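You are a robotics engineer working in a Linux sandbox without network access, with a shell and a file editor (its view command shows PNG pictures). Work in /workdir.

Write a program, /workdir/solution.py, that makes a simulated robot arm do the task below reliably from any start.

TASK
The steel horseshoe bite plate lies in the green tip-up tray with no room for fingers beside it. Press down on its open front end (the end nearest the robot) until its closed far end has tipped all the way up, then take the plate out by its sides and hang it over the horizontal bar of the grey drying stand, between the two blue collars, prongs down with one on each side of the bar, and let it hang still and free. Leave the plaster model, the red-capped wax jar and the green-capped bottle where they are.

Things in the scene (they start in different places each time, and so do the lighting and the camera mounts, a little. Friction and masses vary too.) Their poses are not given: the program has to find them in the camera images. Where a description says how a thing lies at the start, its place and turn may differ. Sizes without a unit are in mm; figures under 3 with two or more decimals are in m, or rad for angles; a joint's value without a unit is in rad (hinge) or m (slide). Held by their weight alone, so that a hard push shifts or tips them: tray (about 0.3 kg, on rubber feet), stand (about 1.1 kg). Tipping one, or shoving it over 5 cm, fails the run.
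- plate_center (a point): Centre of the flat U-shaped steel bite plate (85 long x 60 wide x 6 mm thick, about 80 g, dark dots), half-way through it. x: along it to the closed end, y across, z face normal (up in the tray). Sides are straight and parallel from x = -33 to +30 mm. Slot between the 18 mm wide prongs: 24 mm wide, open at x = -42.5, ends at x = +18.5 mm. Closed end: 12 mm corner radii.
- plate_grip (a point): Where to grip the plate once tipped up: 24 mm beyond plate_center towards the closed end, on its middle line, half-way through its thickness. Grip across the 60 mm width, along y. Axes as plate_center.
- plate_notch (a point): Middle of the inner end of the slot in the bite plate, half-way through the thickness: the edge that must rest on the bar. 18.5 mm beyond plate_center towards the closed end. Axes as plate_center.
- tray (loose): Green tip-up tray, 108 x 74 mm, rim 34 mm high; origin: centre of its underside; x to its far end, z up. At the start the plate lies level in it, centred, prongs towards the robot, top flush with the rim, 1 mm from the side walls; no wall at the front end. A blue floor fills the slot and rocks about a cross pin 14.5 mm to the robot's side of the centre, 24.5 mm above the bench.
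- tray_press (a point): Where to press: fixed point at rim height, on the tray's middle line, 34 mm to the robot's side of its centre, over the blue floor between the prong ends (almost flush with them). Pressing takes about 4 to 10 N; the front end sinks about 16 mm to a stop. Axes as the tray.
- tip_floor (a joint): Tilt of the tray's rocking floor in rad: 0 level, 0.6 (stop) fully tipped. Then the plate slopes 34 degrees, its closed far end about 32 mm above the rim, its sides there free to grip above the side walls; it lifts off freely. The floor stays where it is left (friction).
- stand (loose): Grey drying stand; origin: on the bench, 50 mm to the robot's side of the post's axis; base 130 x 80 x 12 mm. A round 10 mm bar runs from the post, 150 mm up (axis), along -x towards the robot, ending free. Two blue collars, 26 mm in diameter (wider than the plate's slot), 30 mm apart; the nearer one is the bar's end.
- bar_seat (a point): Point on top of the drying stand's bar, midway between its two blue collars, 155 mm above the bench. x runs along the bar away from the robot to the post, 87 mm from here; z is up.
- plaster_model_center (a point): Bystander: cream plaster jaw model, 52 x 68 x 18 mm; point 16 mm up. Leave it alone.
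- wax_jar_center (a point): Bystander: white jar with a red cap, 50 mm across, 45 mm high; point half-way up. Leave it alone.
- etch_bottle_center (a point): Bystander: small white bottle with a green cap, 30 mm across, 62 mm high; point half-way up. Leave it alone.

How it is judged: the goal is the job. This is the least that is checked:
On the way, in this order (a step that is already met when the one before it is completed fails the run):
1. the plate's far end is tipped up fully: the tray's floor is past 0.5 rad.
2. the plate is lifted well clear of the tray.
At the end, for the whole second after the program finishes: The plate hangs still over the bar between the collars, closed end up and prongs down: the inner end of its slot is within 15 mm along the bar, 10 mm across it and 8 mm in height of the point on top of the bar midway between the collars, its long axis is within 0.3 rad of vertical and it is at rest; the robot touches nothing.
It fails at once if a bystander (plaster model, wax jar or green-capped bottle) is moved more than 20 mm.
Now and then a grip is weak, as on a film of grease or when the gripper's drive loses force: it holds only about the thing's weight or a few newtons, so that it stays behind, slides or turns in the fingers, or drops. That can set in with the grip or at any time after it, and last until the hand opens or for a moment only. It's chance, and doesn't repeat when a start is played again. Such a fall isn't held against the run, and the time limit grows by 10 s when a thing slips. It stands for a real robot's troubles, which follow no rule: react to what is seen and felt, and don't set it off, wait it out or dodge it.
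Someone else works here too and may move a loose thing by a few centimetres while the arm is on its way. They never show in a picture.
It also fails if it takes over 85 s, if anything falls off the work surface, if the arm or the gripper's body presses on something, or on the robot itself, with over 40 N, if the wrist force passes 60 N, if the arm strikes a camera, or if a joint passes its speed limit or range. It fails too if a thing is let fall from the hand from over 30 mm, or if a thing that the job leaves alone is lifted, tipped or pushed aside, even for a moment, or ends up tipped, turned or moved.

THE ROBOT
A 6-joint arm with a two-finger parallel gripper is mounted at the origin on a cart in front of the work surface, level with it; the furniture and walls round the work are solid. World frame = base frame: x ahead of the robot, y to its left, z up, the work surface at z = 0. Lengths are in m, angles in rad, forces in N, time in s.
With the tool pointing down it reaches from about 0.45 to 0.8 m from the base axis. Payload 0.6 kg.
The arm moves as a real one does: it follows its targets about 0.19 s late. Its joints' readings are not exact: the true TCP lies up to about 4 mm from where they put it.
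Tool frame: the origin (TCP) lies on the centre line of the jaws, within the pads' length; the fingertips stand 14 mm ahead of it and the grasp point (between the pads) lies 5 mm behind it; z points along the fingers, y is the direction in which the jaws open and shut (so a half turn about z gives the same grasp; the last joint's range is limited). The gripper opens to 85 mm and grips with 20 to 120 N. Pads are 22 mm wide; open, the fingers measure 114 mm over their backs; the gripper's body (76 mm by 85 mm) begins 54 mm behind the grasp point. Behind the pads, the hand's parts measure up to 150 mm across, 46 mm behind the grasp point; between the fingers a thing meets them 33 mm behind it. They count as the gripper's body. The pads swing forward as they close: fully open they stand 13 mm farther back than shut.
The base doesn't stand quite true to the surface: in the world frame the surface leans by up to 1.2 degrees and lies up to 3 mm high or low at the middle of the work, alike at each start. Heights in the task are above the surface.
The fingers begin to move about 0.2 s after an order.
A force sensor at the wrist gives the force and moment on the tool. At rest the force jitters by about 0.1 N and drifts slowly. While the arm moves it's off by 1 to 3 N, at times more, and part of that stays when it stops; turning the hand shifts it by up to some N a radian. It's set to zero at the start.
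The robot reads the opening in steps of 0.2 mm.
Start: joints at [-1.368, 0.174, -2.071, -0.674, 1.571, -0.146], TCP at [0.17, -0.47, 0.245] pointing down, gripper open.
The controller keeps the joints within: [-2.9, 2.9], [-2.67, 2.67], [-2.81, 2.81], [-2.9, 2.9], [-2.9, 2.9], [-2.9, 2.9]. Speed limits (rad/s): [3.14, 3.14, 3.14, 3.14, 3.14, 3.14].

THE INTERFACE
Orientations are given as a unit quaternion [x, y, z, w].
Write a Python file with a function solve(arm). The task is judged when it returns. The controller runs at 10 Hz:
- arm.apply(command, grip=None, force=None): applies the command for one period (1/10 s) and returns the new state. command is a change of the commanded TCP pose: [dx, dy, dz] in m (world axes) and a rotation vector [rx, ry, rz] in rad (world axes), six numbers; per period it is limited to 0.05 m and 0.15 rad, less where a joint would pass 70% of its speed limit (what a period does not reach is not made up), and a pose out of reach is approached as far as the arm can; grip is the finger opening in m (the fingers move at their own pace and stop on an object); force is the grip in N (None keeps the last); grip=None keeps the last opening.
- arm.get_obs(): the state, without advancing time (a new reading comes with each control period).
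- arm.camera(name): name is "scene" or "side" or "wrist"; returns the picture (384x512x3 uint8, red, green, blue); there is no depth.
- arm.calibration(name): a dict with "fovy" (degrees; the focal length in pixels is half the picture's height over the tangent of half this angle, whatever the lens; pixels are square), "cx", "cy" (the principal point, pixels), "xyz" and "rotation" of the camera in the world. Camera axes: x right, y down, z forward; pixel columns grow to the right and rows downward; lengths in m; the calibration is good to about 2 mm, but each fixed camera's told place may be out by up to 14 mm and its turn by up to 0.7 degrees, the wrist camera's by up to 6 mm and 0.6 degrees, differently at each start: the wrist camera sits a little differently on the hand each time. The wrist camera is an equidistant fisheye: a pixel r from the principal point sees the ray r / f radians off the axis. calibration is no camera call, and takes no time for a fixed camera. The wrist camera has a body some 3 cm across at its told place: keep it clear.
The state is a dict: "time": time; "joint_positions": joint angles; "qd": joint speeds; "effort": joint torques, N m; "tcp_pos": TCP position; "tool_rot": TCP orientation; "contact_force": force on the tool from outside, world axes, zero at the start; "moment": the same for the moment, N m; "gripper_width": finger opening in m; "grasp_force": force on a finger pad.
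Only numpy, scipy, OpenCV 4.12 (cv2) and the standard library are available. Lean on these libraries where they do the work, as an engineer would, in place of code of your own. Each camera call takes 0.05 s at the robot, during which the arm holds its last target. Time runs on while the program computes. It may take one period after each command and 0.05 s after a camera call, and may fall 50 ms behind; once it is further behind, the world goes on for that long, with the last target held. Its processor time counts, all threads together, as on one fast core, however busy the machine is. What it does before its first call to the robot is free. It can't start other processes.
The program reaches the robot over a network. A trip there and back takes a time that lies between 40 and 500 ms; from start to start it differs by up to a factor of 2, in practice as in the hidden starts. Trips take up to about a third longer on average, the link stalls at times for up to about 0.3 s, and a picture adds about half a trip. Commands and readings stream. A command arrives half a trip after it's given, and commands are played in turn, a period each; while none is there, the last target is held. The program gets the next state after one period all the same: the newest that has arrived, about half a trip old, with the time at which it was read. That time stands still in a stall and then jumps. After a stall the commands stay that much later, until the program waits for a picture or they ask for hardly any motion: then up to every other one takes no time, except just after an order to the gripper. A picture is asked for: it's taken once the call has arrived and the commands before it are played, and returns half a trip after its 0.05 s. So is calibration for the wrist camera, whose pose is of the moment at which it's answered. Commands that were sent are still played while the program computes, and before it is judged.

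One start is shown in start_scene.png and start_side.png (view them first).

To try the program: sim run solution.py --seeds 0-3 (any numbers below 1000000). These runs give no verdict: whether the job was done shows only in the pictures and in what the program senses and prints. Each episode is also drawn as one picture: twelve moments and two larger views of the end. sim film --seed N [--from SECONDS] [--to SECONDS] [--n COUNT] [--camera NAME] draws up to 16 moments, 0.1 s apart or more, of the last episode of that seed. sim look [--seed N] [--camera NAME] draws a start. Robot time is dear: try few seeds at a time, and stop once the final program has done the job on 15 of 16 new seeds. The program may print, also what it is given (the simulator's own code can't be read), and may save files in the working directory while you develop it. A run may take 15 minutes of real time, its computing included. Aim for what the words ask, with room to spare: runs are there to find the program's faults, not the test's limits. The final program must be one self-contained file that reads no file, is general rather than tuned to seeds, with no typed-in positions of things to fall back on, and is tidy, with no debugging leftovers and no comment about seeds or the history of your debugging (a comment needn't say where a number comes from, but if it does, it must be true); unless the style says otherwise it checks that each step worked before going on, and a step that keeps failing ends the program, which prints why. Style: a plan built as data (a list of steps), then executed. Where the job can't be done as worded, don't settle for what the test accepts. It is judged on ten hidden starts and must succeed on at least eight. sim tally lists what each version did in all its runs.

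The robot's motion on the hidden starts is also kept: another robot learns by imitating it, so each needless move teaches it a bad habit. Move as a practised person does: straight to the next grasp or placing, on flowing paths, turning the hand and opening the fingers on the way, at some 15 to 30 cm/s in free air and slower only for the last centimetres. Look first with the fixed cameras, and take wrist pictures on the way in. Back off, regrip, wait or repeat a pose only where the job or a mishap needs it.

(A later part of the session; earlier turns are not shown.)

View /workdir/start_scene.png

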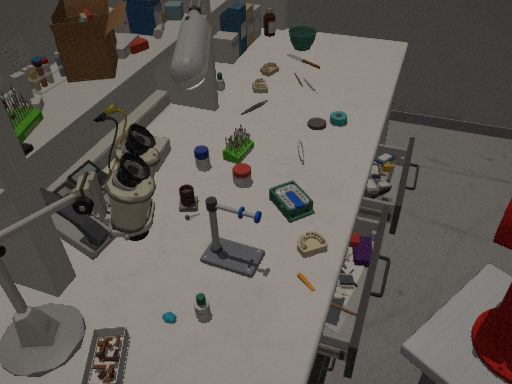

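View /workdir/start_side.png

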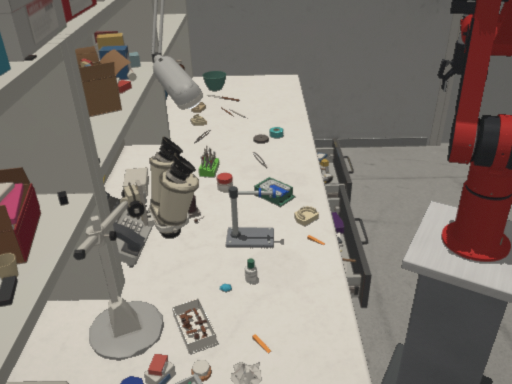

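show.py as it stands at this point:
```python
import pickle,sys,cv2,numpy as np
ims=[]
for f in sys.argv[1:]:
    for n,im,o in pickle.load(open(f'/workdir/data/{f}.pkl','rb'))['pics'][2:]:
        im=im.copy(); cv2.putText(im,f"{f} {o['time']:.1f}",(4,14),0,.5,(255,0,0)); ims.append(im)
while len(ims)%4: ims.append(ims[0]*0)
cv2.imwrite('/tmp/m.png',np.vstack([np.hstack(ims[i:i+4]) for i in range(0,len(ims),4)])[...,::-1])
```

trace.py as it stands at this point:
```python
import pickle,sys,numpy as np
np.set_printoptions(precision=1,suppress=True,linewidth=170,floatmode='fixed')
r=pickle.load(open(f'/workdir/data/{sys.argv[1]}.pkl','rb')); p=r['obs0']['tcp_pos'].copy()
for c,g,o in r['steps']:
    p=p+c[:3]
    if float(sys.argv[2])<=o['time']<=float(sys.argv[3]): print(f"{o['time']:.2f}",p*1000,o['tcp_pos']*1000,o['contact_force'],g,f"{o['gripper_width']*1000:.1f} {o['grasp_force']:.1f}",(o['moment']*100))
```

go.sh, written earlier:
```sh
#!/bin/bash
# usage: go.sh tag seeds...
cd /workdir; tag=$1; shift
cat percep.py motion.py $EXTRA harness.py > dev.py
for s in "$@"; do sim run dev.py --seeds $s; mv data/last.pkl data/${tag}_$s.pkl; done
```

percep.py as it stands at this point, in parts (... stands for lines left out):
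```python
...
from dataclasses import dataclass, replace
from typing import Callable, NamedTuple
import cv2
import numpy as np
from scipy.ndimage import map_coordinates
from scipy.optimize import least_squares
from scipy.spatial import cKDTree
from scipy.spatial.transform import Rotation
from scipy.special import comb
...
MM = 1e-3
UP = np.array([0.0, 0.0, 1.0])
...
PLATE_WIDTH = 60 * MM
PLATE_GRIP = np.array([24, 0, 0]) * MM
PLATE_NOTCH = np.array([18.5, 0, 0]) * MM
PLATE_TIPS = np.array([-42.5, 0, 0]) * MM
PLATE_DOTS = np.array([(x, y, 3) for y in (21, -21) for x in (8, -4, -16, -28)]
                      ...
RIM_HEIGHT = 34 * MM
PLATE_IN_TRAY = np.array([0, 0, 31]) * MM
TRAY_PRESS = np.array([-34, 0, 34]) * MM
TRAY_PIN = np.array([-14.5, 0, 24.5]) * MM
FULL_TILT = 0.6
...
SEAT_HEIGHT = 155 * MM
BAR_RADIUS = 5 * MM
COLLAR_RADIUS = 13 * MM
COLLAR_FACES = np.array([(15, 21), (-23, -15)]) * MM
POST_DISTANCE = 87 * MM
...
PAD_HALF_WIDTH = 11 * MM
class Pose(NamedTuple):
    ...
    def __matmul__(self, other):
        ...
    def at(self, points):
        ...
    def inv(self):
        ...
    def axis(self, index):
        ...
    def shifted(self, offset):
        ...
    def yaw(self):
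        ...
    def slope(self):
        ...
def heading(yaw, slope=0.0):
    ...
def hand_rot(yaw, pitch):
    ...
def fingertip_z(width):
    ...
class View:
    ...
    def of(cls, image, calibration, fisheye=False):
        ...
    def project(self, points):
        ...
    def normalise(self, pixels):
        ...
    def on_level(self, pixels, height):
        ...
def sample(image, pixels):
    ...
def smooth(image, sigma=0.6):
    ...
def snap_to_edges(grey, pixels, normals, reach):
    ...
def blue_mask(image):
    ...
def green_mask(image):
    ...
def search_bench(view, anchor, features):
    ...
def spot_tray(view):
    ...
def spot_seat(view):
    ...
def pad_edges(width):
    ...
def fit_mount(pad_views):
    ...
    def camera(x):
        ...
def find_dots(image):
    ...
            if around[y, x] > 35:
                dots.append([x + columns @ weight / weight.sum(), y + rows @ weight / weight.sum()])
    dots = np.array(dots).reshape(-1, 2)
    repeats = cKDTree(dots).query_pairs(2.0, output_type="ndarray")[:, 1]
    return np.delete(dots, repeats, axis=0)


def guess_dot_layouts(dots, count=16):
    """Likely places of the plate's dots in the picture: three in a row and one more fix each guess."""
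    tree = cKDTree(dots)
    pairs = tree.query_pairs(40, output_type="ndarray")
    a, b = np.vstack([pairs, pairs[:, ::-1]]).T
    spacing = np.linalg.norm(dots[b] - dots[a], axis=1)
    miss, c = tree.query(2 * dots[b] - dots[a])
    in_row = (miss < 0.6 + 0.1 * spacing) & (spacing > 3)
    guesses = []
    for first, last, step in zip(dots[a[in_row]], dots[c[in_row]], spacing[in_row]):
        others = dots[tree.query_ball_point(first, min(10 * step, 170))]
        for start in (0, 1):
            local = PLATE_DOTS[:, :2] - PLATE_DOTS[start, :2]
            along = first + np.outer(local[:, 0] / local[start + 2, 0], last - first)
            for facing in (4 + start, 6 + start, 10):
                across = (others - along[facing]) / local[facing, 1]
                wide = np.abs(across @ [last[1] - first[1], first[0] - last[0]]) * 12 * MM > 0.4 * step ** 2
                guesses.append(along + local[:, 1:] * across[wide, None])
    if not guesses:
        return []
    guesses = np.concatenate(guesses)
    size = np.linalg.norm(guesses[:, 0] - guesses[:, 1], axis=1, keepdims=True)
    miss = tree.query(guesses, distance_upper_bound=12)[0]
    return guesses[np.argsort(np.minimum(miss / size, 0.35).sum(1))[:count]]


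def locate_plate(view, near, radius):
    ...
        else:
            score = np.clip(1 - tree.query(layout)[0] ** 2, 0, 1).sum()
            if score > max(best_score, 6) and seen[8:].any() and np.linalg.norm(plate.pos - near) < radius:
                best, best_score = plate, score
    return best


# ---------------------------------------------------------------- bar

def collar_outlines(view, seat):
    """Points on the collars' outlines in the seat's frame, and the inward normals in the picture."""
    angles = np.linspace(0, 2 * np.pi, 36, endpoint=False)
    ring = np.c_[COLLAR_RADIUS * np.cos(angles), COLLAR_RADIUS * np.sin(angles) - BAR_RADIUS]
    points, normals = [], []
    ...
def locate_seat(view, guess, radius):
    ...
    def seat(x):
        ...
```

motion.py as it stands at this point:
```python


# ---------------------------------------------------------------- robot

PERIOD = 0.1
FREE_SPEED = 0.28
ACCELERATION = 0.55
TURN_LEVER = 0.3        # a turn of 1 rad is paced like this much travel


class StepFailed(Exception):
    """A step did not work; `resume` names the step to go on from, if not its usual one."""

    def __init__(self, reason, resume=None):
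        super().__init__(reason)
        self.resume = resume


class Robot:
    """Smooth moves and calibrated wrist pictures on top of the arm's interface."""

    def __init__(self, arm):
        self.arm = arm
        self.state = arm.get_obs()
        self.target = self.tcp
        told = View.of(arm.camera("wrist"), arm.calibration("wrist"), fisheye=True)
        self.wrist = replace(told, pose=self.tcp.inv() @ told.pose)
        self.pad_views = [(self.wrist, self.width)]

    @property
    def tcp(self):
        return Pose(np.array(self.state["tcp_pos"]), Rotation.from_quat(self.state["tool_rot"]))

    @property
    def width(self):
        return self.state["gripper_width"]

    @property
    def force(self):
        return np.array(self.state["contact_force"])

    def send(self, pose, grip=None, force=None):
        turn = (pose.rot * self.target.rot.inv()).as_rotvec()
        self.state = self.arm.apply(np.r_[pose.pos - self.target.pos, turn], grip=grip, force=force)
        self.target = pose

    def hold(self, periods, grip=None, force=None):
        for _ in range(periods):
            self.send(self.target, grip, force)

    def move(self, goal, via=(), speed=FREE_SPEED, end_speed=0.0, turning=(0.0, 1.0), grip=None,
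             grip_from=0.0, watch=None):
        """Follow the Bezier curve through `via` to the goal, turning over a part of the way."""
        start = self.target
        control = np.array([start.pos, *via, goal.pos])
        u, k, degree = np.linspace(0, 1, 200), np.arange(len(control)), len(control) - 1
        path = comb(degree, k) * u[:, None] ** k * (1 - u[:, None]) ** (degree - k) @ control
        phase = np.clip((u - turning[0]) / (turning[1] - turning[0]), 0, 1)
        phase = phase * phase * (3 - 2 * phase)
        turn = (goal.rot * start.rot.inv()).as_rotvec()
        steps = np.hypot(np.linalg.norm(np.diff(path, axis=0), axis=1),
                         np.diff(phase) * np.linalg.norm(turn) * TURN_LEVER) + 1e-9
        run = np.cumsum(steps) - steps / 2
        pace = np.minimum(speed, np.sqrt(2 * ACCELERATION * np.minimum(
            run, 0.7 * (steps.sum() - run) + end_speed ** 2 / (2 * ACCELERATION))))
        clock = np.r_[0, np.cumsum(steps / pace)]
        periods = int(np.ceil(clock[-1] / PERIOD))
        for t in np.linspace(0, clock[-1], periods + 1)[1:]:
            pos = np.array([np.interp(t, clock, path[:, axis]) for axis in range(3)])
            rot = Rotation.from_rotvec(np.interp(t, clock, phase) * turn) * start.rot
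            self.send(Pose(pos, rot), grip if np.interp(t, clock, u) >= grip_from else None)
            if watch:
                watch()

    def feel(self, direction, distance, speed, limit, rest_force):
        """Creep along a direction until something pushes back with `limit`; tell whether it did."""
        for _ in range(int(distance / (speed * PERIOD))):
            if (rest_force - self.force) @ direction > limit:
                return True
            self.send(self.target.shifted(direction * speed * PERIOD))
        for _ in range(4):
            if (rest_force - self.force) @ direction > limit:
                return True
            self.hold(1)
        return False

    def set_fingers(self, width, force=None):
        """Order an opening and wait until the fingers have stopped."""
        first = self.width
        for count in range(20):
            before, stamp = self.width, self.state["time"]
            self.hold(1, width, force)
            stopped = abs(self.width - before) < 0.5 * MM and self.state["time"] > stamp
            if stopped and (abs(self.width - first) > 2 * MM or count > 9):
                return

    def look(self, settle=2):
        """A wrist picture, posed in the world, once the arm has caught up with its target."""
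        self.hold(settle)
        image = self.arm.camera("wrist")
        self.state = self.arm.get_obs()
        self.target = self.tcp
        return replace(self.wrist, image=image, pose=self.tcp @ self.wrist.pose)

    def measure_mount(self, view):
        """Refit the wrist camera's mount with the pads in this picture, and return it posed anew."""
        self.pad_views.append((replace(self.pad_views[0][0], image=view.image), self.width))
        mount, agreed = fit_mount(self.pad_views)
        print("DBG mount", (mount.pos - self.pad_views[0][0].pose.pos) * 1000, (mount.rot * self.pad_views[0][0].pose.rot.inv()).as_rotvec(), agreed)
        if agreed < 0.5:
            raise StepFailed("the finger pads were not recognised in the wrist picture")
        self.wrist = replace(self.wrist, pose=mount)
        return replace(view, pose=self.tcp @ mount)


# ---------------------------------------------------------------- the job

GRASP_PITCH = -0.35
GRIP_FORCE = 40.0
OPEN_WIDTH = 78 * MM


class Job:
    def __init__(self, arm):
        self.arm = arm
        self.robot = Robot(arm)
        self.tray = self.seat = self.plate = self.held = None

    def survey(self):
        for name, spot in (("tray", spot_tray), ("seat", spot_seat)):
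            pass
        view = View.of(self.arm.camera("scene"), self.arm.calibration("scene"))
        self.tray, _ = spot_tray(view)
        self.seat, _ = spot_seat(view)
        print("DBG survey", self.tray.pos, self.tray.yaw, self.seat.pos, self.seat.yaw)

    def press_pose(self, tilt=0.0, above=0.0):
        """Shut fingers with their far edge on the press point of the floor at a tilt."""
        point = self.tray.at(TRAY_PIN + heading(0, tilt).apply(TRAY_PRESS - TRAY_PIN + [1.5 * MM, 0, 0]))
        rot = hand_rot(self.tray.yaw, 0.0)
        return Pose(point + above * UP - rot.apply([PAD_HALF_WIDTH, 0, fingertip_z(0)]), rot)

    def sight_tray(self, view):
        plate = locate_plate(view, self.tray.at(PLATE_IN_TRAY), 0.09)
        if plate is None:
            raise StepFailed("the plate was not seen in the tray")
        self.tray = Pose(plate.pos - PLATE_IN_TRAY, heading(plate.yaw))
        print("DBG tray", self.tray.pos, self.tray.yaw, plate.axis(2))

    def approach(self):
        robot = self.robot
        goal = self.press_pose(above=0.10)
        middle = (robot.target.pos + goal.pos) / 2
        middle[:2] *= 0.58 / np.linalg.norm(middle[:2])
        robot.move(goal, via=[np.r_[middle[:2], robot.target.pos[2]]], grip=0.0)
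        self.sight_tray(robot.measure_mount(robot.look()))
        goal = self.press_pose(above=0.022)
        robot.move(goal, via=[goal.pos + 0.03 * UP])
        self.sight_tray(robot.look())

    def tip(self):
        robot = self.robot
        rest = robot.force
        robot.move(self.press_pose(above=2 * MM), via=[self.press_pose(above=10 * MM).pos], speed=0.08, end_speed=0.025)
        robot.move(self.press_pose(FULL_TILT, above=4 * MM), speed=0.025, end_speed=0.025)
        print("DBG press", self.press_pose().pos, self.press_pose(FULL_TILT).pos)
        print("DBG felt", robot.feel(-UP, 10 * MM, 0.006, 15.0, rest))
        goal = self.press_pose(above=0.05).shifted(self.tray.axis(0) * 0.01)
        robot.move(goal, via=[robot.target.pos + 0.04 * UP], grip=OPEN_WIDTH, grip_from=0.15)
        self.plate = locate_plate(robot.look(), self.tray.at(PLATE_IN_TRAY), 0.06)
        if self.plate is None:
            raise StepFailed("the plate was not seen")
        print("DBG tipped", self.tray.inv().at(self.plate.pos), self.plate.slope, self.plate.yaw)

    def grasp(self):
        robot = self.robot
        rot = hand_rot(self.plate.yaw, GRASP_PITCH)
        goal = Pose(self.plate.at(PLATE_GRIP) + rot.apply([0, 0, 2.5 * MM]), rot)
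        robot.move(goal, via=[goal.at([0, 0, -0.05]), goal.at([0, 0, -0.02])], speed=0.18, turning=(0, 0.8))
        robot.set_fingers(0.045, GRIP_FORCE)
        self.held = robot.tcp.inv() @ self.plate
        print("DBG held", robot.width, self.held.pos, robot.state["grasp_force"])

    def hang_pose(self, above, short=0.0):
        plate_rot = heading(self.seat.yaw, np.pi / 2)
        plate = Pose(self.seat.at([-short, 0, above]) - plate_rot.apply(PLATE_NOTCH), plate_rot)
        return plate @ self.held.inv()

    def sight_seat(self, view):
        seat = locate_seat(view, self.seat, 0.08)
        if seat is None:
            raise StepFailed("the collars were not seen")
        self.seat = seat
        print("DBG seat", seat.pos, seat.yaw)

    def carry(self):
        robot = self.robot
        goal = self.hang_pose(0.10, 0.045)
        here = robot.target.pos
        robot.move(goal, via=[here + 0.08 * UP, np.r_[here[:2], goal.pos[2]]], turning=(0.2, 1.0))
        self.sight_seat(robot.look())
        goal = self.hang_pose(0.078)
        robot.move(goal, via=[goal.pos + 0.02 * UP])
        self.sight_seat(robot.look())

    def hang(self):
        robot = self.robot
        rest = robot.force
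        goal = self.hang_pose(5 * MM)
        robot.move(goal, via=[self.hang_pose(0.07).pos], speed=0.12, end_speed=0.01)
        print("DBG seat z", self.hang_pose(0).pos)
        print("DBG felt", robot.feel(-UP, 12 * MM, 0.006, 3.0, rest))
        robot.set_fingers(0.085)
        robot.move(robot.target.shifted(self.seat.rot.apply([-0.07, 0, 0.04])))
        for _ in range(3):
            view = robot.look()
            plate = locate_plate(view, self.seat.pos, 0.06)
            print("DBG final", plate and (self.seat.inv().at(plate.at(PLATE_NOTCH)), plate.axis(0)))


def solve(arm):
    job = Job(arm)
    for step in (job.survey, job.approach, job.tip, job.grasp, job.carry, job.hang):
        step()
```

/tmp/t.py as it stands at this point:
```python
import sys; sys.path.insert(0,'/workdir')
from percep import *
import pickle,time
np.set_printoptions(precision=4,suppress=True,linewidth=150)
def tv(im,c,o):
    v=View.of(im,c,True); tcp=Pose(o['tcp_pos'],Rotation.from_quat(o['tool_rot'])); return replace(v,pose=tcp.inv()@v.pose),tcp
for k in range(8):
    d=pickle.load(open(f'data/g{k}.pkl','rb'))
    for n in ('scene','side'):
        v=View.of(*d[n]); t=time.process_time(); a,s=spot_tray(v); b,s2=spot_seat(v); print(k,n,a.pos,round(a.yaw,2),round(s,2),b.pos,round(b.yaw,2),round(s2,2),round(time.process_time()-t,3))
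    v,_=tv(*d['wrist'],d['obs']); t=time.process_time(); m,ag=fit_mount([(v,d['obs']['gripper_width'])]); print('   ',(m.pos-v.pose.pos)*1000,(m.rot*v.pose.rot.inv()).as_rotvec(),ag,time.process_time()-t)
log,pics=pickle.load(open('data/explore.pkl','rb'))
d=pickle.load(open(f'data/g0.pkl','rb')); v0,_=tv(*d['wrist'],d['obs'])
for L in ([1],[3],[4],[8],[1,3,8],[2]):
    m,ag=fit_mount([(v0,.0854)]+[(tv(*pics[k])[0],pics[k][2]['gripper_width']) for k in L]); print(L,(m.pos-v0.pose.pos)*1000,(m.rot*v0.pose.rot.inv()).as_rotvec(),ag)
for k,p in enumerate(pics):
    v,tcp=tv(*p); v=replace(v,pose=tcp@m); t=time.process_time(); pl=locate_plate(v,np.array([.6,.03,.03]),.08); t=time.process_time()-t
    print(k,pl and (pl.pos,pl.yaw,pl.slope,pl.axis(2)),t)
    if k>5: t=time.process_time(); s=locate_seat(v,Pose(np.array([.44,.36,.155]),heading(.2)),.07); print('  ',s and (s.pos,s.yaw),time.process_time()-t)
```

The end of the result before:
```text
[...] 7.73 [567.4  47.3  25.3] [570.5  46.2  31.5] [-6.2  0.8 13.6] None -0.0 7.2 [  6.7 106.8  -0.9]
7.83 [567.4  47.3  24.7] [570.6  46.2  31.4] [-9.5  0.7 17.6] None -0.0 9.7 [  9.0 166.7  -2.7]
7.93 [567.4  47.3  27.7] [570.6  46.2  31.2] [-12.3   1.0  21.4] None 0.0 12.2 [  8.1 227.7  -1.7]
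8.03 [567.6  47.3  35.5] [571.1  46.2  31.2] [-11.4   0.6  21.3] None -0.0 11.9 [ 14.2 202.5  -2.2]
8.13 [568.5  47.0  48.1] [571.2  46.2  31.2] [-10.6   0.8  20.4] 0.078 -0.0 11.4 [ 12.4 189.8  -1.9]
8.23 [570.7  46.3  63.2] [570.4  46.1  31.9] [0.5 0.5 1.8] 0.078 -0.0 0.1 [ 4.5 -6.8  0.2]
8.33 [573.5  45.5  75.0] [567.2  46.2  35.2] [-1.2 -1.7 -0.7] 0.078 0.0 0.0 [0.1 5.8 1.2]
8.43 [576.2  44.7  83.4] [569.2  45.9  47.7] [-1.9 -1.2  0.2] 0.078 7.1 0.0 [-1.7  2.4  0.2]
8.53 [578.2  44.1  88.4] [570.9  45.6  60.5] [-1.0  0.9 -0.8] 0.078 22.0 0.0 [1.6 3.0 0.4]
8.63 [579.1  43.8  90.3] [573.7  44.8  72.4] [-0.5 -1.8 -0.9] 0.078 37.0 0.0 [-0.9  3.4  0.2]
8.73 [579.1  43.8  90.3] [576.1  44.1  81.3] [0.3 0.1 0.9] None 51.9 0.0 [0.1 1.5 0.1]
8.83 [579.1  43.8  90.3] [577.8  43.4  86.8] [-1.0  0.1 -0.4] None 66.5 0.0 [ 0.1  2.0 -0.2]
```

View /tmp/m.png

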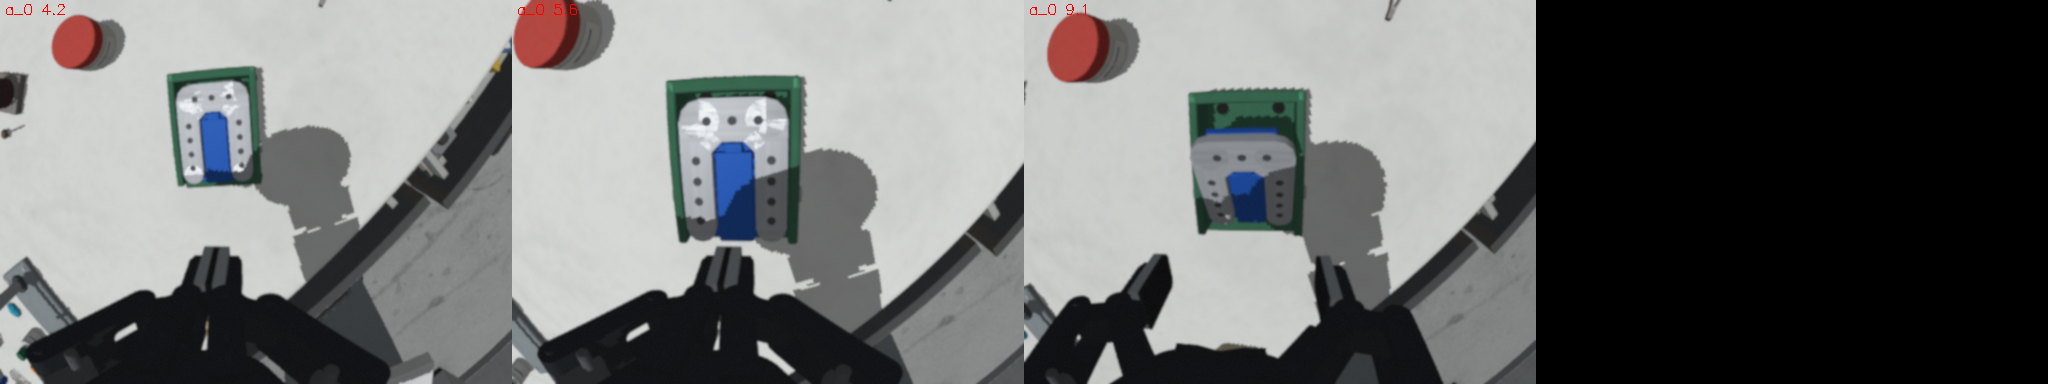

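```bash
cd /workdir; python3 - <<'E'
s=open('percep.py').read()
a=s.index("def guess_dot_layouts"); b=s.index("# ---------------------------------------------------------------- bar")
s=s[:a]+'''def guess_dot_layouts(spots, count=12):
    """Likely places of the plate's dots among spots in a plane: three in a row and one more fix a guess."""
    tree = cKDTree(spots)
    pairs = tree.query_pairs(18 * MM, output_type="ndarray")
    a, b = np.vstack([pairs, pairs[:, ::-1]]).T
    spacing = np.linalg.norm(spots[b] - spots[a], axis=1)
    miss, c = tree.query(2 * spots[b] - spots[a])
    in_row = (miss < 0.22 * spacing) & (spacing > 6 * MM)
    guesses = [np.empty((0, len(PLATE_DOTS), 2))]
    for first, last in zip(spots[a[in_row]], spots[c[in_row]]):
        others = spots[tree.query_ball_point(first, 80 * MM)]
        for start in (0, 1):
            local = PLATE_DOTS[:, :2] - PLATE_DOTS[start, :2]
            along = (last - first) / local[start + 2, 0]
            row = first + np.outer(local[:, 0], along)
            for facing in (4 + start, 6 + start, 10):
                across = (others - row[facing]) / local[facing, 1]
                area = np.abs(across @ [along[1], -along[0]])
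                plausible = (area > 0.4) & (area < 2) & (np.abs(across @ along) < 0.6 * area)
                guesses.append(row + local[:, 1:] * across[plausible, None])
    guesses = np.concatenate(guesses)
    miss = tree.query(guesses, distance_upper_bound=5 * MM)[0]
    return guesses[np.argsort(np.minimum(miss, 5 * MM).sum(1))[:count]]


def locate_plate(view, expected, radius):
    """Pose of a plate lying roughly in the expected plane, z on the side that is seen, or None."""
    dots = find_dots(view.image)
    local = replace(view, pose=expected.inv() @ view.pose)
    spots = local.on_level(dots, 0.0)[:, :2]
    close = np.linalg.norm(spots, axis=1) < radius + 50 * MM
    if close.sum() < 7:
        return None
    dots, spots = dots[close], spots[close]
    tree, flat = cKDTree(dots), view.normalise(dots)
    best, best_score = None, 5.5
    for guess in guess_dot_layouts(spots):
        layout = local.project(np.c_[guess, np.zeros(len(guess))])
        along, across = layout[0] - layout[3], layout[0] - layout[4]
        if along[0] * across[1] - along[1] * across[0] > 0:
            layout = layout[[4, 5, 6, 7, 0, 1, 2, 3, 10, 9, 8]]
        for tolerance in (0.1 * np.linalg.norm(along), 2.5, 1.2):
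            miss, index = tree.query(layout)
            seen = miss < tolerance
            if len(set(index[seen])) < 6 or not (seen[:4].any() and seen[4:8].any()):
                break
            model, marks = PLATE_DOTS[seen], flat[index[seen]]
            _, turn, shift = cv2.solvePnP(model / MM, marks, np.eye(3), None, flags=cv2.SOLVEPNP_SQPNP)
            turn, shift = cv2.solvePnPRefineLM(model / MM, marks, np.eye(3), None, turn, shift)
            plate = view.pose @ Pose(shift.ravel() * MM, Rotation.from_rotvec(turn.ravel()))
            layout = view.project(plate.at(PLATE_DOTS))
        else:
            score = np.clip(1 - (tree.query(layout)[0] / 1.2) ** 2, 0, 1).sum()
            if score > best_score and seen[8:].any() and np.linalg.norm(plate.pos - expected.pos) < radius:
                best, best_score = plate, score
            if best_score > 9:
                break
    return best


'''+s[b:]
open('percep.py','w').write(s)
s=open('motion.py').read()
s=s.replace("locate_plate(view, self.tray.at(PLATE_IN_TRAY), 0.09)","locate_plate(view, self.tray.shifted(PLATE_IN_TRAY), 0.09)")
s=s.replace("locate_plate(robot.look(), self.tray.at(PLATE_IN_TRAY), 0.06)","locate_plate(robot.look(), self.tray @ Pose(TRAY_PIN, heading(0, FULL_TILT)) @ Pose(PLATE_IN_TRAY - TRAY_PIN, heading(0)), 0.06)")
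s=s.replace("locate_plate(view, self.seat.pos, 0.06)","locate_plate(view, Pose(self.seat.pos - 0.0185 * UP, heading(self.seat.yaw, np.pi / 2)), 0.06)")
a=s.index("    def feel"); b=s.index("    def set_fingers")
s=s[:a]+'''    def feel_down(self, lowest, limit, lead, rest_force):
        """Creep down until something pushes back with `limit`; tell whether it did above `lowest`.

        The target stays within about `lead` of the arm, which bounds the force however late it is felt.
        """
        while self.force[2] - rest_force[2] < limit:
            if self.tcp.pos[2] < lowest:
                return False
            room = self.target.pos[2] - (self.tcp.pos[2] - lead)
            self.send(self.target.shifted(-UP * np.clip(room, 0.1 * MM, 1.5 * MM)))
        return True

'''+s[b:]
s=s.replace("robot.feel(-UP, 10 * MM, 0.006, 15.0, rest)","robot.feel_down(self.press_pose(FULL_TILT).pos[2] - 6 * MM, 13.0, 4.5 * MM, rest), robot.tcp.pos")
s=s.replace("robot.feel(-UP, 12 * MM, 0.006, 3.0, rest)","robot.feel_down(self.hang_pose(-8 * MM).pos[2], 3.0, 2.5 * MM, rest), robot.tcp.pos")
s=s.replace("self.hang_pose(5 * MM)","self.hang_pose(9 * MM)")
open('motion.py','w').write(s)
E
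sed -i 's/locate_plate(v,np.array(\[.6,.03,.03\]),.08)/locate_plate(v,Pose(np.array([.6,.03,.03]),heading(0)),.08)/' /tmp/t.py; OMP_NUM_THREADS=1 python3 /tmp/t.py | tail -12 | cut -c1-170;  ./go.sh a 1; python3 show.py a_1; python3 trace.py a_1 5.5 30
```

View /tmp/m.png

```text
0 (array([0.6084, 0.0325, 0.0268]), np.float64(-0.28267947836511703), np.float64(-0.03298286545166919), array([0.0364, 0.007 , 0.9993])) 0.014406924999999848
1 (array([0.6112, 0.0333, 0.0253]), np.float64(-0.2908335372332042), np.float64(-0.007607118041693741), array([ 0.0072, -0.0023,  1.    ])) 0.012656537000000023
2 (array([0.6112, 0.033 , 0.0253]), np.float64(-0.2920965790219448), np.float64(-0.018449621424678864), array([0.0208, 0.0052, 0.9998])) 0.012806360000000128
3 (array([0.6105, 0.033 , 0.0262]), np.float64(-0.29147326756641917), np.float64(-0.016454675924317756), array([0.0184, 0.0042, 0.9998])) 0.01333909099999997
4 (array([0.6111, 0.0328, 0.0256]), np.float64(-0.29228417190182515), np.float64(-0.019268584937573975), array([0.0214, 0.0042, 0.9998])) 0.013259772000000059
5 (array([0.6118, 0.0323, 0.0247]), np.float64(-0.291967986132372), np.float64(-0.06299799236977179), array([ 0.0543, -0.0379,  0.9978])) 0.015529426000000068
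6 None 0.009792512999999836
   (array([0.4521, 0.3764, 0.1448]), np.float64(0.15978223075918685)) 0.015541499000000014
7 None 0.010516766000000066
   (array([0.4522, 0.3761, 0.1468]), np.float64(0.15916261074100546)) 0.014144383000000094
8 None 0.009085606999999829
   (array([0.4548, 0.3769, 0.1449]), np.float64(0.15273848696967424)) 0.013954886000000055
seed 1: ran (21.68 s)
  peaks (forces smoothed over 0.04 s; joint_speed as a share of its limit): {'wrist_N': 32.77, 'joint_speed': 0.51}
  printed:
    DBG survey [0.4824 0.166  0.    ] 0.5268266529299406 [0.4523 0.2697 0.155 ] 0.537716804148575
    DBG mount [1.951  4.2795 2.7792] [-0.0076  0.0094  0.0037] 0.875
    DBG tray [ 0.4857  0.1616 -0.0031] 0.5278669804071503 [0.01   0.009  0.9999]
    DBG tray [ 0.485   0.1606 -0.0033] 0.5261443609331008 [ 0.0133 -0.0053  0.9999]
    DBG press [0.4474 0.1388 0.0446] [0.4454 0.1377 0.0328]
    DBG felt True [0.4462 0.1381 0.0332]
    DBG tipped [-0.0061  0.      0.0388] 0.5899680022847569 0.5314661595175005
    DBG held 0.058745 [-0.0149 -0.      0.019 ] 43.910487592220306
    DBG seat [0.4519 0.2704 0.1475] 0.4654901403143034
    DBG seat [0.4531 0.2691 0.1488] 0.48855710231364513
    DBG seat z [0.4537 0.2694 0.1545]
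    DBG felt True [0.4542 0.2697 0.1597]
    DBG final (array([-0.0001, -0.0002,  0.0043]), array([0.0041, 0.0086, 1.    ]))
    DBG final None
    DBG final None
seed 1 drawn, picture: /workdir/pics/film_11_1.png
1 run
5.59 [447.4 141.6  81.5] [447.4 142.8 128.3] [0.6 1.9 0.1] None 0.0 0.0 [ 1.3 -0.2  2.4]
5.69 [447.5 141.5  72.9] [447.8 142.2 113.9] [-0.3  0.6 -0.8] None 0.0 0.0 [-0.9 -0.3  1.1]
5.79 [447.5 141.5  67.5] [448.1 141.7  99.4] [ 0.0  1.3 -0.9] None 0.0 0.0 [ 1.6 -1.9  1.7]
5.89 [447.5 141.5  65.5] [448.3 141.3  87.1] [-0.4  1.2 -1.1] None 0.0 0.0 [-0.5 -1.2  3.4]
5.99 [447.5 141.5  65.5] [448.4 141.1  77.6] [-1.3  0.1 -0.2] None 0.0 0.0 [ 0.2 -1.0  1.7]
6.09 [447.5 141.5  65.5] [448.2 140.9  71.4] [ 0.3  1.4 -0.2] None 0.0 0.0 [ 0.9 -0.3  1.3]
6.47 [447.3 141.1  62.7] [448.2 140.5  67.1] [-0.2  1.3 -0.2] None 0.0 0.0 [0.9 0.1 2.7]
6.57 [446.9 140.3  55.8] [448.1 140.4  66.9] [-0.0  1.3 -0.0] None 0.0 0.0 [ 1.3 -0.2  2.8]
6.67 [446.7 139.8  48.8] [448.2 140.4  66.4] [-0.2  0.9  0.8] None 0.0 0.0 [ 1.8 -0.9  3.1]
6.77 [446.6 139.7  44.8] [448.2 140.1  63.7] [0.0 0.6 0.9] None 0.0 0.0 [ 0.9 -0.0  1.4]
6.87 [446.3 139.5  43.2] [447.6 139.4  58.1] [ 0.9  1.6 -0.0] None 0.0 0.0 [ 0.9 -0.1  0.9]
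6.97 [445.9 139.3  41.1] [446.9 138.8  51.8] [-0.7  1.4  0.8] None 0.0 0.0 [-0.9  0.6  1.2]
7.07 [445.5 139.0  39.1] [446.4 138.5  47.4] [-1.2  0.3  3.8] None 0.0 3.3 [-3.6 20.9 -0.0]
7.17 [445.1 138.8  37.0] [446.5 138.3  45.5] [-6.2 -0.0  8.2] None -0.0 4.4 [-24.6 119.2   3.9]
7.27 [444.7 138.6  35.0] [446.2 138.1  43.4] [-5.7 -1.1  7.9] None -0.0 4.4 [-26.0 114.7   1.6]
7.37 [444.7 138.6  34.9] [445.9 137.9  41.3] [-5.7 -0.5  7.8] None -0.0 4.1 [-18.2 101.1   3.8]
7.47 [444.7 138.6  34.8] [445.8 137.8  39.3] [-4.0 -0.0  7.3] None -0.0 3.7 [-8.1 83.4  3.5]
7.57 [444.7 138.6  33.3] [445.7 137.8  37.7] [-3.6  0.9  5.9] None -0.0 3.3 [ 4.1 59.8  2.3]
7.67 [444.7 138.6  31.8] [445.7 137.8  37.1] [-2.8  0.7  5.7] None -0.0 3.1 [ 9.3 53.7  3.4]
7.77 [444.7 138.6  30.7] [445.8 137.8  36.5] [-2.5  1.0  6.4] None -0.0 3.1 [ 9.4 53.5  3.2]
7.87 [444.7 138.6  30.2] [445.8 137.9  35.6] [-2.0  1.6  6.2] None -0.0 2.9 [15.3 35.9  2.6]
7.97 [444.7 138.6  29.2] [445.9 137.9  34.5] [-0.4  1.9  6.4] None -0.0 2.7 [24.3 17.4  2.5]
8.07 [444.7 138.6  28.1] [446.1 138.0  33.5] [-1.1  2.6  6.8] None -0.0 3.0 [27.8 15.9  3.0]
8.17 [444.7 138.6  27.2] [446.2 138.1  33.2] [-5.0  1.2 13.8] None -0.0 6.9 [12.1 96.2  4.3]
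8.27 [444.7 138.6  30.2] [446.3 138.1  33.0] [-9.6  0.3 20.5] None -0.0 10.9 [ -1.3 181.2   7.1]
8.37 [444.9 138.7  38.0] [446.5 138.1  32.7] [-14.5  -0.8  28.8] None -0.0 15.4 [-18.8 267.6   9.1]
8.47 [445.7 139.1  50.6] [446.5 138.1  32.7] [-14.7  -1.0  29.0] 0.078 -0.0 15.8 [-20.2 280.1   7.8]
8.57 [447.7 140.3  65.6] [446.1 138.1  33.4] [-2.0  2.1  6.3] 0.078 -0.0 3.1 [26.9 33.6  4.0]
8.67 [450.2 141.8  77.5] [444.5 137.4  37.4] [-1.1  1.2 -1.6] 0.078 0.0 0.0 [-1.1  2.3  0.9]
8.77 [452.7 143.2  85.8] [446.0 137.5  48.4] [ 1.0  0.5 -0.3] 0.078 5.9 0.0 [-0.1 -3.3  2.4]
8.87 [454.5 144.2  90.9] [447.2 138.3  61.0] [-0.7  0.1 -0.1] 0.078 20.8 0.0 [-0.6  1.1  2.4]
8.97 [455.2 144.7  92.8] [449.7 139.6  72.9] [-0.2  0.3  0.1] 0.078 35.8 0.0 [ 1.5 -1.5  0.9]
9.07 [455.2 144.7  92.8] [451.8 140.9  82.1] [0.2 1.0 0.2] None 50.7 0.0 [ 1.5 -0.3  1.5]
9.17 [455.2 144.7  92.8] [453.5 141.9  88.1] [0.0 0.7 0.3] None 65.3 0.0 [ 0.7 -0.2  1.0]
9.54 [458.5 146.6  92.8] [455.1 143.3  93.2] [ 0.2  1.2 -0.1] None 78.0 0.0 [ 0.6 -0.1  0.5]
9.64 [466.2 151.1  92.5] [455.3 143.4  93.5] [ 0.1  0.9 -0.0] None 78.0 0.0 [ 1.0 -0.5  2.8]
9.74 [476.7 157.2  91.2] [456.0 143.9  93.6] [0.1 0.8 0.6] None 78.0 0.0 [-1.1  1.8  1.9]
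9.84 [486.0 162.7  88.5] [459.5 146.0  94.2] [-0.1  0.3  1.1] None 78.0 0.0 [-0.7  2.1  0.7]
9.94 [492.3 166.4  85.1] [465.7 149.6  93.3] [-0.4  0.6 -0.6] None 78.0 0.0 [0.0 1.4 0.7]
10.04 [496.6 168.9  81.0] [474.3 154.5  91.6] [1.4 0.4 0.7] None 78.0 0.0 [ 1.5 -1.9  2.6]
10.14 [499.4 170.5  76.2] [482.9 159.5  89.1] [ 1.4 -0.1  1.1] None 78.0 0.0 [ 4.0 -6.1  1.6]
10.24 [500.7 171.3  70.3] [489.8 163.6  85.8] [0.5 0.9 1.5] None 78.0 0.0 [ 6.8 -9.0  0.1]
10.34 [500.6 171.2  63.4] [494.7 166.6  81.9] [ 1.5 -0.0  0.4] None 78.0 0.0 [  8.6 -12.3  -0.0]
10.44 [498.9 170.2  54.5] [498.0 168.7  77.2] [0.2 0.9 1.5] None 78.0 0.0 [ 10.0 -17.1   0.0]
10.54 [497.2 169.2  48.7] [499.8 169.8  71.8] [ 0.0  0.4 -1.0] None 78.0 0.0 [ 12.7 -21.2   1.8]
10.64 [496.5 168.7  46.4] [500.4 170.2  65.4] [ 0.7  0.4 -0.5] None 78.0 0.0 [ 14.0 -24.1   0.2]
10.74 [496.5 168.7  46.4] [498.8 169.4  57.8] [ 0.5  1.4 -0.7] 0.045 78.0 0.0 [ 15.0 -25.5   1.3]
10.84 [496.5 168.7  46.4] [496.6 168.2  51.5] [-0.8  1.6 -0.2] 0.045 78.0 0.0 [ 13.6 -22.9   1.0]
10.94 [496.5 168.7  46.4] [497.0 168.1  49.3] [0.4 1.5 0.3] 0.045 78.0 0.0 [ 14.4 -24.1   0.2]
11.04 [496.5 168.7  46.4] [497.3 168.1  48.6] [ 0.0  0.8 -0.0] 0.045 72.2 0.0 [ 15.4 -24.9   1.4]
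11.14 [496.5 168.7  46.4] [497.3 168.0  48.2] [0.2 2.5 4.5] 0.045 58.7 45.5 [ 2.1 26.4 -7.9]
11.24 [496.5 168.7  46.4] [497.4 168.0  48.3] [-0.2  1.1  0.8] 0.045 58.7 43.9 [ 2.7 -4.4  1.1]
11.34 [496.5 168.7  50.2] [497.3 167.9  48.3] [-0.6  0.7  3.5] None 58.7 44.1 [-4.7 16.7 -2.0]
11.44 [496.5 168.8  58.9] [497.3 168.0  48.3] [-0.4  0.5  4.5] None 58.7 44.2 [-6.0 23.7 -2.4]
11.54 [496.4 168.8  72.9] [497.3 167.9  48.3] [1.7 1.3 1.4] None 58.7 44.1 [ 12.9 -40.4   4.0]
11.64 [496.0 169.2  91.9] [495.3 167.5  50.2] [ 1.2  1.0 -1.4] None 58.7 43.9 [ 31.5 -52.8   0.2]
11.74 [495.1 170.1 115.4] [493.8 166.9  57.0] [ 0.6 -0.3 -2.1] None 58.7 43.8 [ 12.7 -34.9   3.5]
11.84 [493.5 171.6 136.5] [495.2 167.4  70.9] [0.1 0.7 0.1] None 58.7 43.8 [ 19.7 -34.9   0.8]
11.94 [491.6 173.5 153.4] [495.1 167.4  88.2] [ 1.0  0.0 -1.4] None 58.7 43.8 [ 17.8 -31.8   1.3]
12.04 [489.4 175.6 167.8] [495.8 168.8 109.9] [ 2.3  1.5 -1.6] None 58.7 43.8 [ 18.3 -32.6   1.2]
12.14 [486.9 178.1 180.7] [495.1 170.5 131.0] [ 1.1  2.6 -1.5] None 58.7 43.8 [ 16.8 -25.9   2.0]
12.24 [483.9 181.0 192.5] [493.0 172.1 148.4] [0.1 1.6 0.2] None 58.7 43.8 [ 12.5 -21.1   0.8]
12.34 [480.5 184.3 203.4] [490.9 174.1 163.8] [ 1.7 -0.1 -1.4] None 58.7 43.8 [  9.0 -16.0   1.8]
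12.44 [476.6 188.1 213.7] [488.4 176.5 177.3] [ 0.9  0.1 -0.6] None 58.7 43.8 [ 5.3 -9.3  1.9]
12.54 [472.0 192.6 223.3] [485.7 179.2 189.5] [-0.6  1.0  0.2] None 58.7 43.8 [ 0.7 -1.5  2.1]
12.64 [466.5 197.9 232.3] [482.7 182.4 200.8] [ 0.5  0.8 -0.1] None 58.7 43.8 [-1.8  5.4  2.9]
12.74 [459.9 204.4 240.7] [479.1 186.2 211.3] [-1.1 -0.6  0.8] None 58.7 43.8 [-7.5 11.6  2.1]
12.84 [452.4 211.7 247.8] [475.0 190.6 221.3] [ 0.8  1.6 -0.5] None 58.7 43.8 [-10.6  20.6   2.2]
12.94 [444.4 219.5 253.2] [470.5 195.4 231.6] [1.8 1.6 0.5] None 58.7 43.8 [-16.9  23.3   1.2]
13.04 [436.1 227.6 257.0] [464.5 201.4 240.0] [-0.7  1.0  0.6] None 58.7 43.8 [-19.5  33.0   0.5]
13.14 [428.1 235.4 259.3] [457.5 208.3 247.4] [0.1 2.9 0.7] None 58.7 43.8 [-23.3  39.3   2.0]
13.24 [421.3 242.0 260.3] [449.7 215.8 253.3] [ 1.4  1.3 -0.6] None 58.7 43.8 [-24.1  44.1   1.9]
13.34 [416.8 246.4 260.6] [441.5 223.7 257.8] [ 1.1  0.0 -1.6] None 58.7 43.8 [-28.9  46.4   0.5]
13.44 [414.6 248.6 260.6] [433.4 231.4 260.9] [-1.7 -0.4 -1.3] None 58.7 43.8 [-29.6  49.3   3.1]
13.54 [414.6 248.6 260.6] [426.5 238.1 262.7] [-0.9  0.8 -0.7] None 58.7 43.8 [-28.8  52.1   2.7]
13.64 [414.6 248.6 260.6] [421.5 243.0 263.8] [ 0.0  0.9 -1.3] None 58.7 43.8 [-27.3  50.5   2.6]
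14.02 [416.9 250.1 259.9] [415.5 247.2 262.2] [-0.1  0.7 -1.3] None 58.7 43.8 [-29.5  52.0   2.9]
14.12 [422.8 253.8 257.8] [415.3 247.3 262.0] [-0.0  0.7 -1.0] None 58.7 43.8 [-30.4  52.1   2.5]
14.22 [431.7 259.6 253.8] [415.2 247.5 261.6] [-0.4  0.5 -1.2] None 58.7 43.8 [-31.7  55.0   0.8]
14.32 [441.1 265.6 247.8] [417.6 249.1 260.9] [-0.9  0.7 -0.6] None 58.7 43.8 [-31.1  52.9   1.6]
14.42 [447.1 269.5 241.6] [422.9 252.4 258.8] [-1.0  0.6 -1.3] None 58.7 43.8 [-31.2  51.9   1.6]
14.52 [450.2 271.5 235.7] [430.5 257.3 255.2] [-1.1  1.6 -0.7] None 58.7 43.8 [-30.1  50.8   1.0]
14.62 [451.2 272.1 231.0] [438.4 262.4 250.1] [ 0.0  1.6 -0.8] None 58.7 43.8 [-28.8  49.5   1.6]
14.72 [451.3 272.2 229.1] [444.5 266.5 243.7] [-0.2  0.8 -0.6] None 58.7 43.8 [-27.0  50.2   1.7]
14.82 [451.3 272.2 229.1] [448.3 269.1 238.1] [-0.0  0.6 -1.0] None 58.7 43.8 [-25.1  49.9   2.0]
14.92 [451.3 272.2 229.1] [450.2 270.3 233.6] [-0.3  1.3 -1.0] None 58.7 43.8 [-27.1  52.6   1.6]
15.29 [451.9 271.8 226.3] [451.6 271.0 230.5] [-0.2  0.5 -0.8] None 58.7 43.8 [-27.3  52.9  -0.1]
15.39 [452.6 271.3 218.0] [451.6 271.1 230.5] [-0.3  0.4 -0.8] None 58.7 43.8 [-26.0  54.0   0.8]
15.49 [453.0 271.0 206.3] [451.7 271.1 230.0] [-0.2  0.4 -0.5] None 58.7 43.8 [-26.0  50.9   1.5]
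15.59 [453.3 270.8 194.4] [452.1 271.2 227.3] [-0.9  0.9 -0.6] None 58.7 43.8 [-25.2  50.1   1.7]
15.69 [453.4 270.7 182.5] [452.8 270.8 220.1] [-0.4  1.2 -1.5] None 58.7 43.8 [-26.1  50.6   2.4]
15.79 [453.5 270.7 171.9] [453.4 270.4 210.0] [-0.0  1.3 -1.4] None 58.7 43.8 [-27.3  50.1   1.4]
15.89 [453.5 270.6 165.1] [453.9 270.2 198.6] [-0.2  0.7 -1.6] None 58.7 43.8 [-26.6  51.6   1.8]
15.99 [453.5 270.6 162.0] [454.1 270.0 187.0] [-0.3  0.1 -0.9] None 58.7 43.8 [-27.9  52.3   0.1]
16.09 [453.5 270.6 161.9] [454.1 269.9 176.6] [-1.2 -0.2 -1.8] None 58.7 43.8 [-26.4  52.7   0.9]
16.19 [453.5 270.6 161.8] [454.0 269.8 168.9] [-0.6  0.7 -1.5] None 58.7 43.8 [-29.9  53.6   1.8]
16.29 [453.5 270.6 161.7] [453.9 269.8 165.0] [ 0.0  1.3 -0.9] None 58.7 43.8 [-28.6  53.5   2.1]
16.39 [453.5 270.6 161.1] [453.9 269.7 164.0] [-0.2  0.9 -0.9] None 58.7 43.8 [-26.4  51.9   2.2]
16.49 [453.5 270.6 160.0] [453.9 269.7 163.6] [-0.5  0.8 -0.6] None 58.7 43.8 [-27.5  50.0   1.4]
16.59 [453.5 270.6 159.7] [453.9 269.6 163.3] [-0.3  0.8 -0.8] None 58.7 43.8 [-28.9  52.9   2.8]
16.69 [453.5 270.6 159.3] [453.9 269.6 162.6] [-0.0  0.6 -0.3] None 58.7 43.8 [-27.5  50.9   0.5]
16.79 [453.5 270.6 158.6] [453.9 269.6 161.6] [-0.4  0.8 -0.7] None 58.7 43.8 [-27.1  52.6   0.8]
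16.89 [453.5 270.6 157.7] [453.8 269.5 161.0] [ 0.0  0.9 -0.8] None 58.7 43.8 [-27.5  52.8   0.9]
16.99 [453.5 270.6 157.1] [453.8 269.6 160.6] [-0.5  0.7 -0.6] None 58.7 43.8 [-28.2  52.6   2.9]
17.09 [453.5 270.6 156.6] [453.8 269.6 159.9] [-0.4  0.6 -0.7] None 58.7 43.8 [-26.2  48.7   2.8]
17.19 [453.5 270.6 155.9] [454.0 269.6 159.8] [-0.8  1.0  1.3] None 58.7 43.9 [-18.3  35.2   2.1]
17.29 [453.5 270.6 155.8] [454.2 269.7 159.7] [-1.0  0.3  3.6] None 58.7 44.1 [-9.9 18.5  0.6]
17.39 [453.5 270.6 155.8] [454.3 269.8 159.6] [-1.2 -0.1  5.9] 0.085 58.7 44.3 [0.5 3.0 1.5]
17.49 [453.5 270.6 155.8] [454.5 269.9 159.6] [-1.4 -0.0  7.6] 0.085 58.7 44.4 [ 3.8 -5.2  0.4]
17.59 [453.5 270.6 155.8] [454.5 269.9 159.5] [-1.8  0.1  8.1] 0.085 58.7 44.5 [ 4.6 -7.9  2.3]
17.69 [453.5 270.6 155.8] [454.0 269.6 157.4] [-0.1  1.8 -0.5] 0.085 64.6 0.0 [-24.0  47.3   3.3]
17.79 [453.5 270.6 155.8] [453.9 269.6 156.9] [-0.1  1.0  0.3] 0.085 78.3 0.0 [-23.0  41.4   2.0]
17.89 [453.5 270.6 155.8] [453.9 269.6 156.8] [-0.1  1.1  0.9] 0.085 84.9 0.0 [-22.3  41.5   1.4]
17.99 [453.5 270.6 155.8] [453.9 269.6 156.8] [-0.2  1.0  0.4] 0.085 84.9 0.0 [-21.8  39.8   2.3]
18.09 [451.3 269.5 157.3] [453.9 269.6 156.7] [0.2 0.6 0.5] None 84.9 0.0 [-22.4  40.6   1.6]
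18.19 [445.6 266.4 160.9] [453.8 269.6 156.7] [-0.1  0.8  0.5] None 84.9 0.0 [-21.7  40.4   2.7]
18.29 [436.4 261.6 166.9] [453.2 269.2 156.4] [ 0.2  1.0 -0.2] None 84.9 0.0 [-22.4  40.2   1.3]
18.39 [424.1 255.0 174.9] [450.9 268.0 157.9] [ 1.1  0.8 -0.1] None 84.9 0.0 [-20.8  40.2   2.5]
18.49 [412.7 249.0 182.2] [445.9 265.3 161.6] [-0.7  1.5  0.8] None 84.9 0.0 [-22.1  40.5   2.5]
18.59 [403.8 244.2 188.0] [437.7 260.9 167.1] [-0.4  1.9 -0.4] None 84.9 0.0 [-21.7  40.0   2.1]
18.69 [397.3 240.8 192.2] [427.4 255.4 174.0] [ 0.5 -0.1  0.9] None 84.9 0.0 [-23.1  40.3   2.0]
18.79 [393.3 238.6 194.8] [417.0 249.9 181.0] [-1.1  1.6  1.2] None 84.9 0.0 [-21.7  42.4   1.1]
18.89 [391.7 237.8 195.8] [408.0 245.1 187.0] [-1.0  0.3  1.6] None 84.9 0.0 [-21.8  41.8   2.3]
18.99 [391.7 237.8 195.8] [401.1 241.4 191.6] [-0.8  1.2 -0.0] None 84.9 0.0 [-21.7  40.7   1.6]
19.09 [391.7 237.8 195.8] [396.4 238.9 194.6] [-0.4  0.4  0.1] None 84.9 0.0 [-20.9  41.6   2.0]
19.47 [391.7 237.8 195.8] [392.2 236.8 196.9] [0.0 0.5 0.2] None 84.9 0.0 [-21.4  41.9   0.1]
19.57 [391.7 237.8 195.8] [392.1 236.7 196.9] [0.1 0.6 0.2] None 84.9 0.0 [-21.0  41.6  -0.1]
19.93 [391.7 237.8 195.8] [392.0 236.7 196.9] [-0.0  0.6  0.3] None 84.9 0.0 [-21.5  40.9   0.4]
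20.03 [391.7 237.8 195.8] [392.0 236.7 196.9] [-0.0  0.6  0.2] None 84.9 0.0 [-22.3  40.0   0.6]
```

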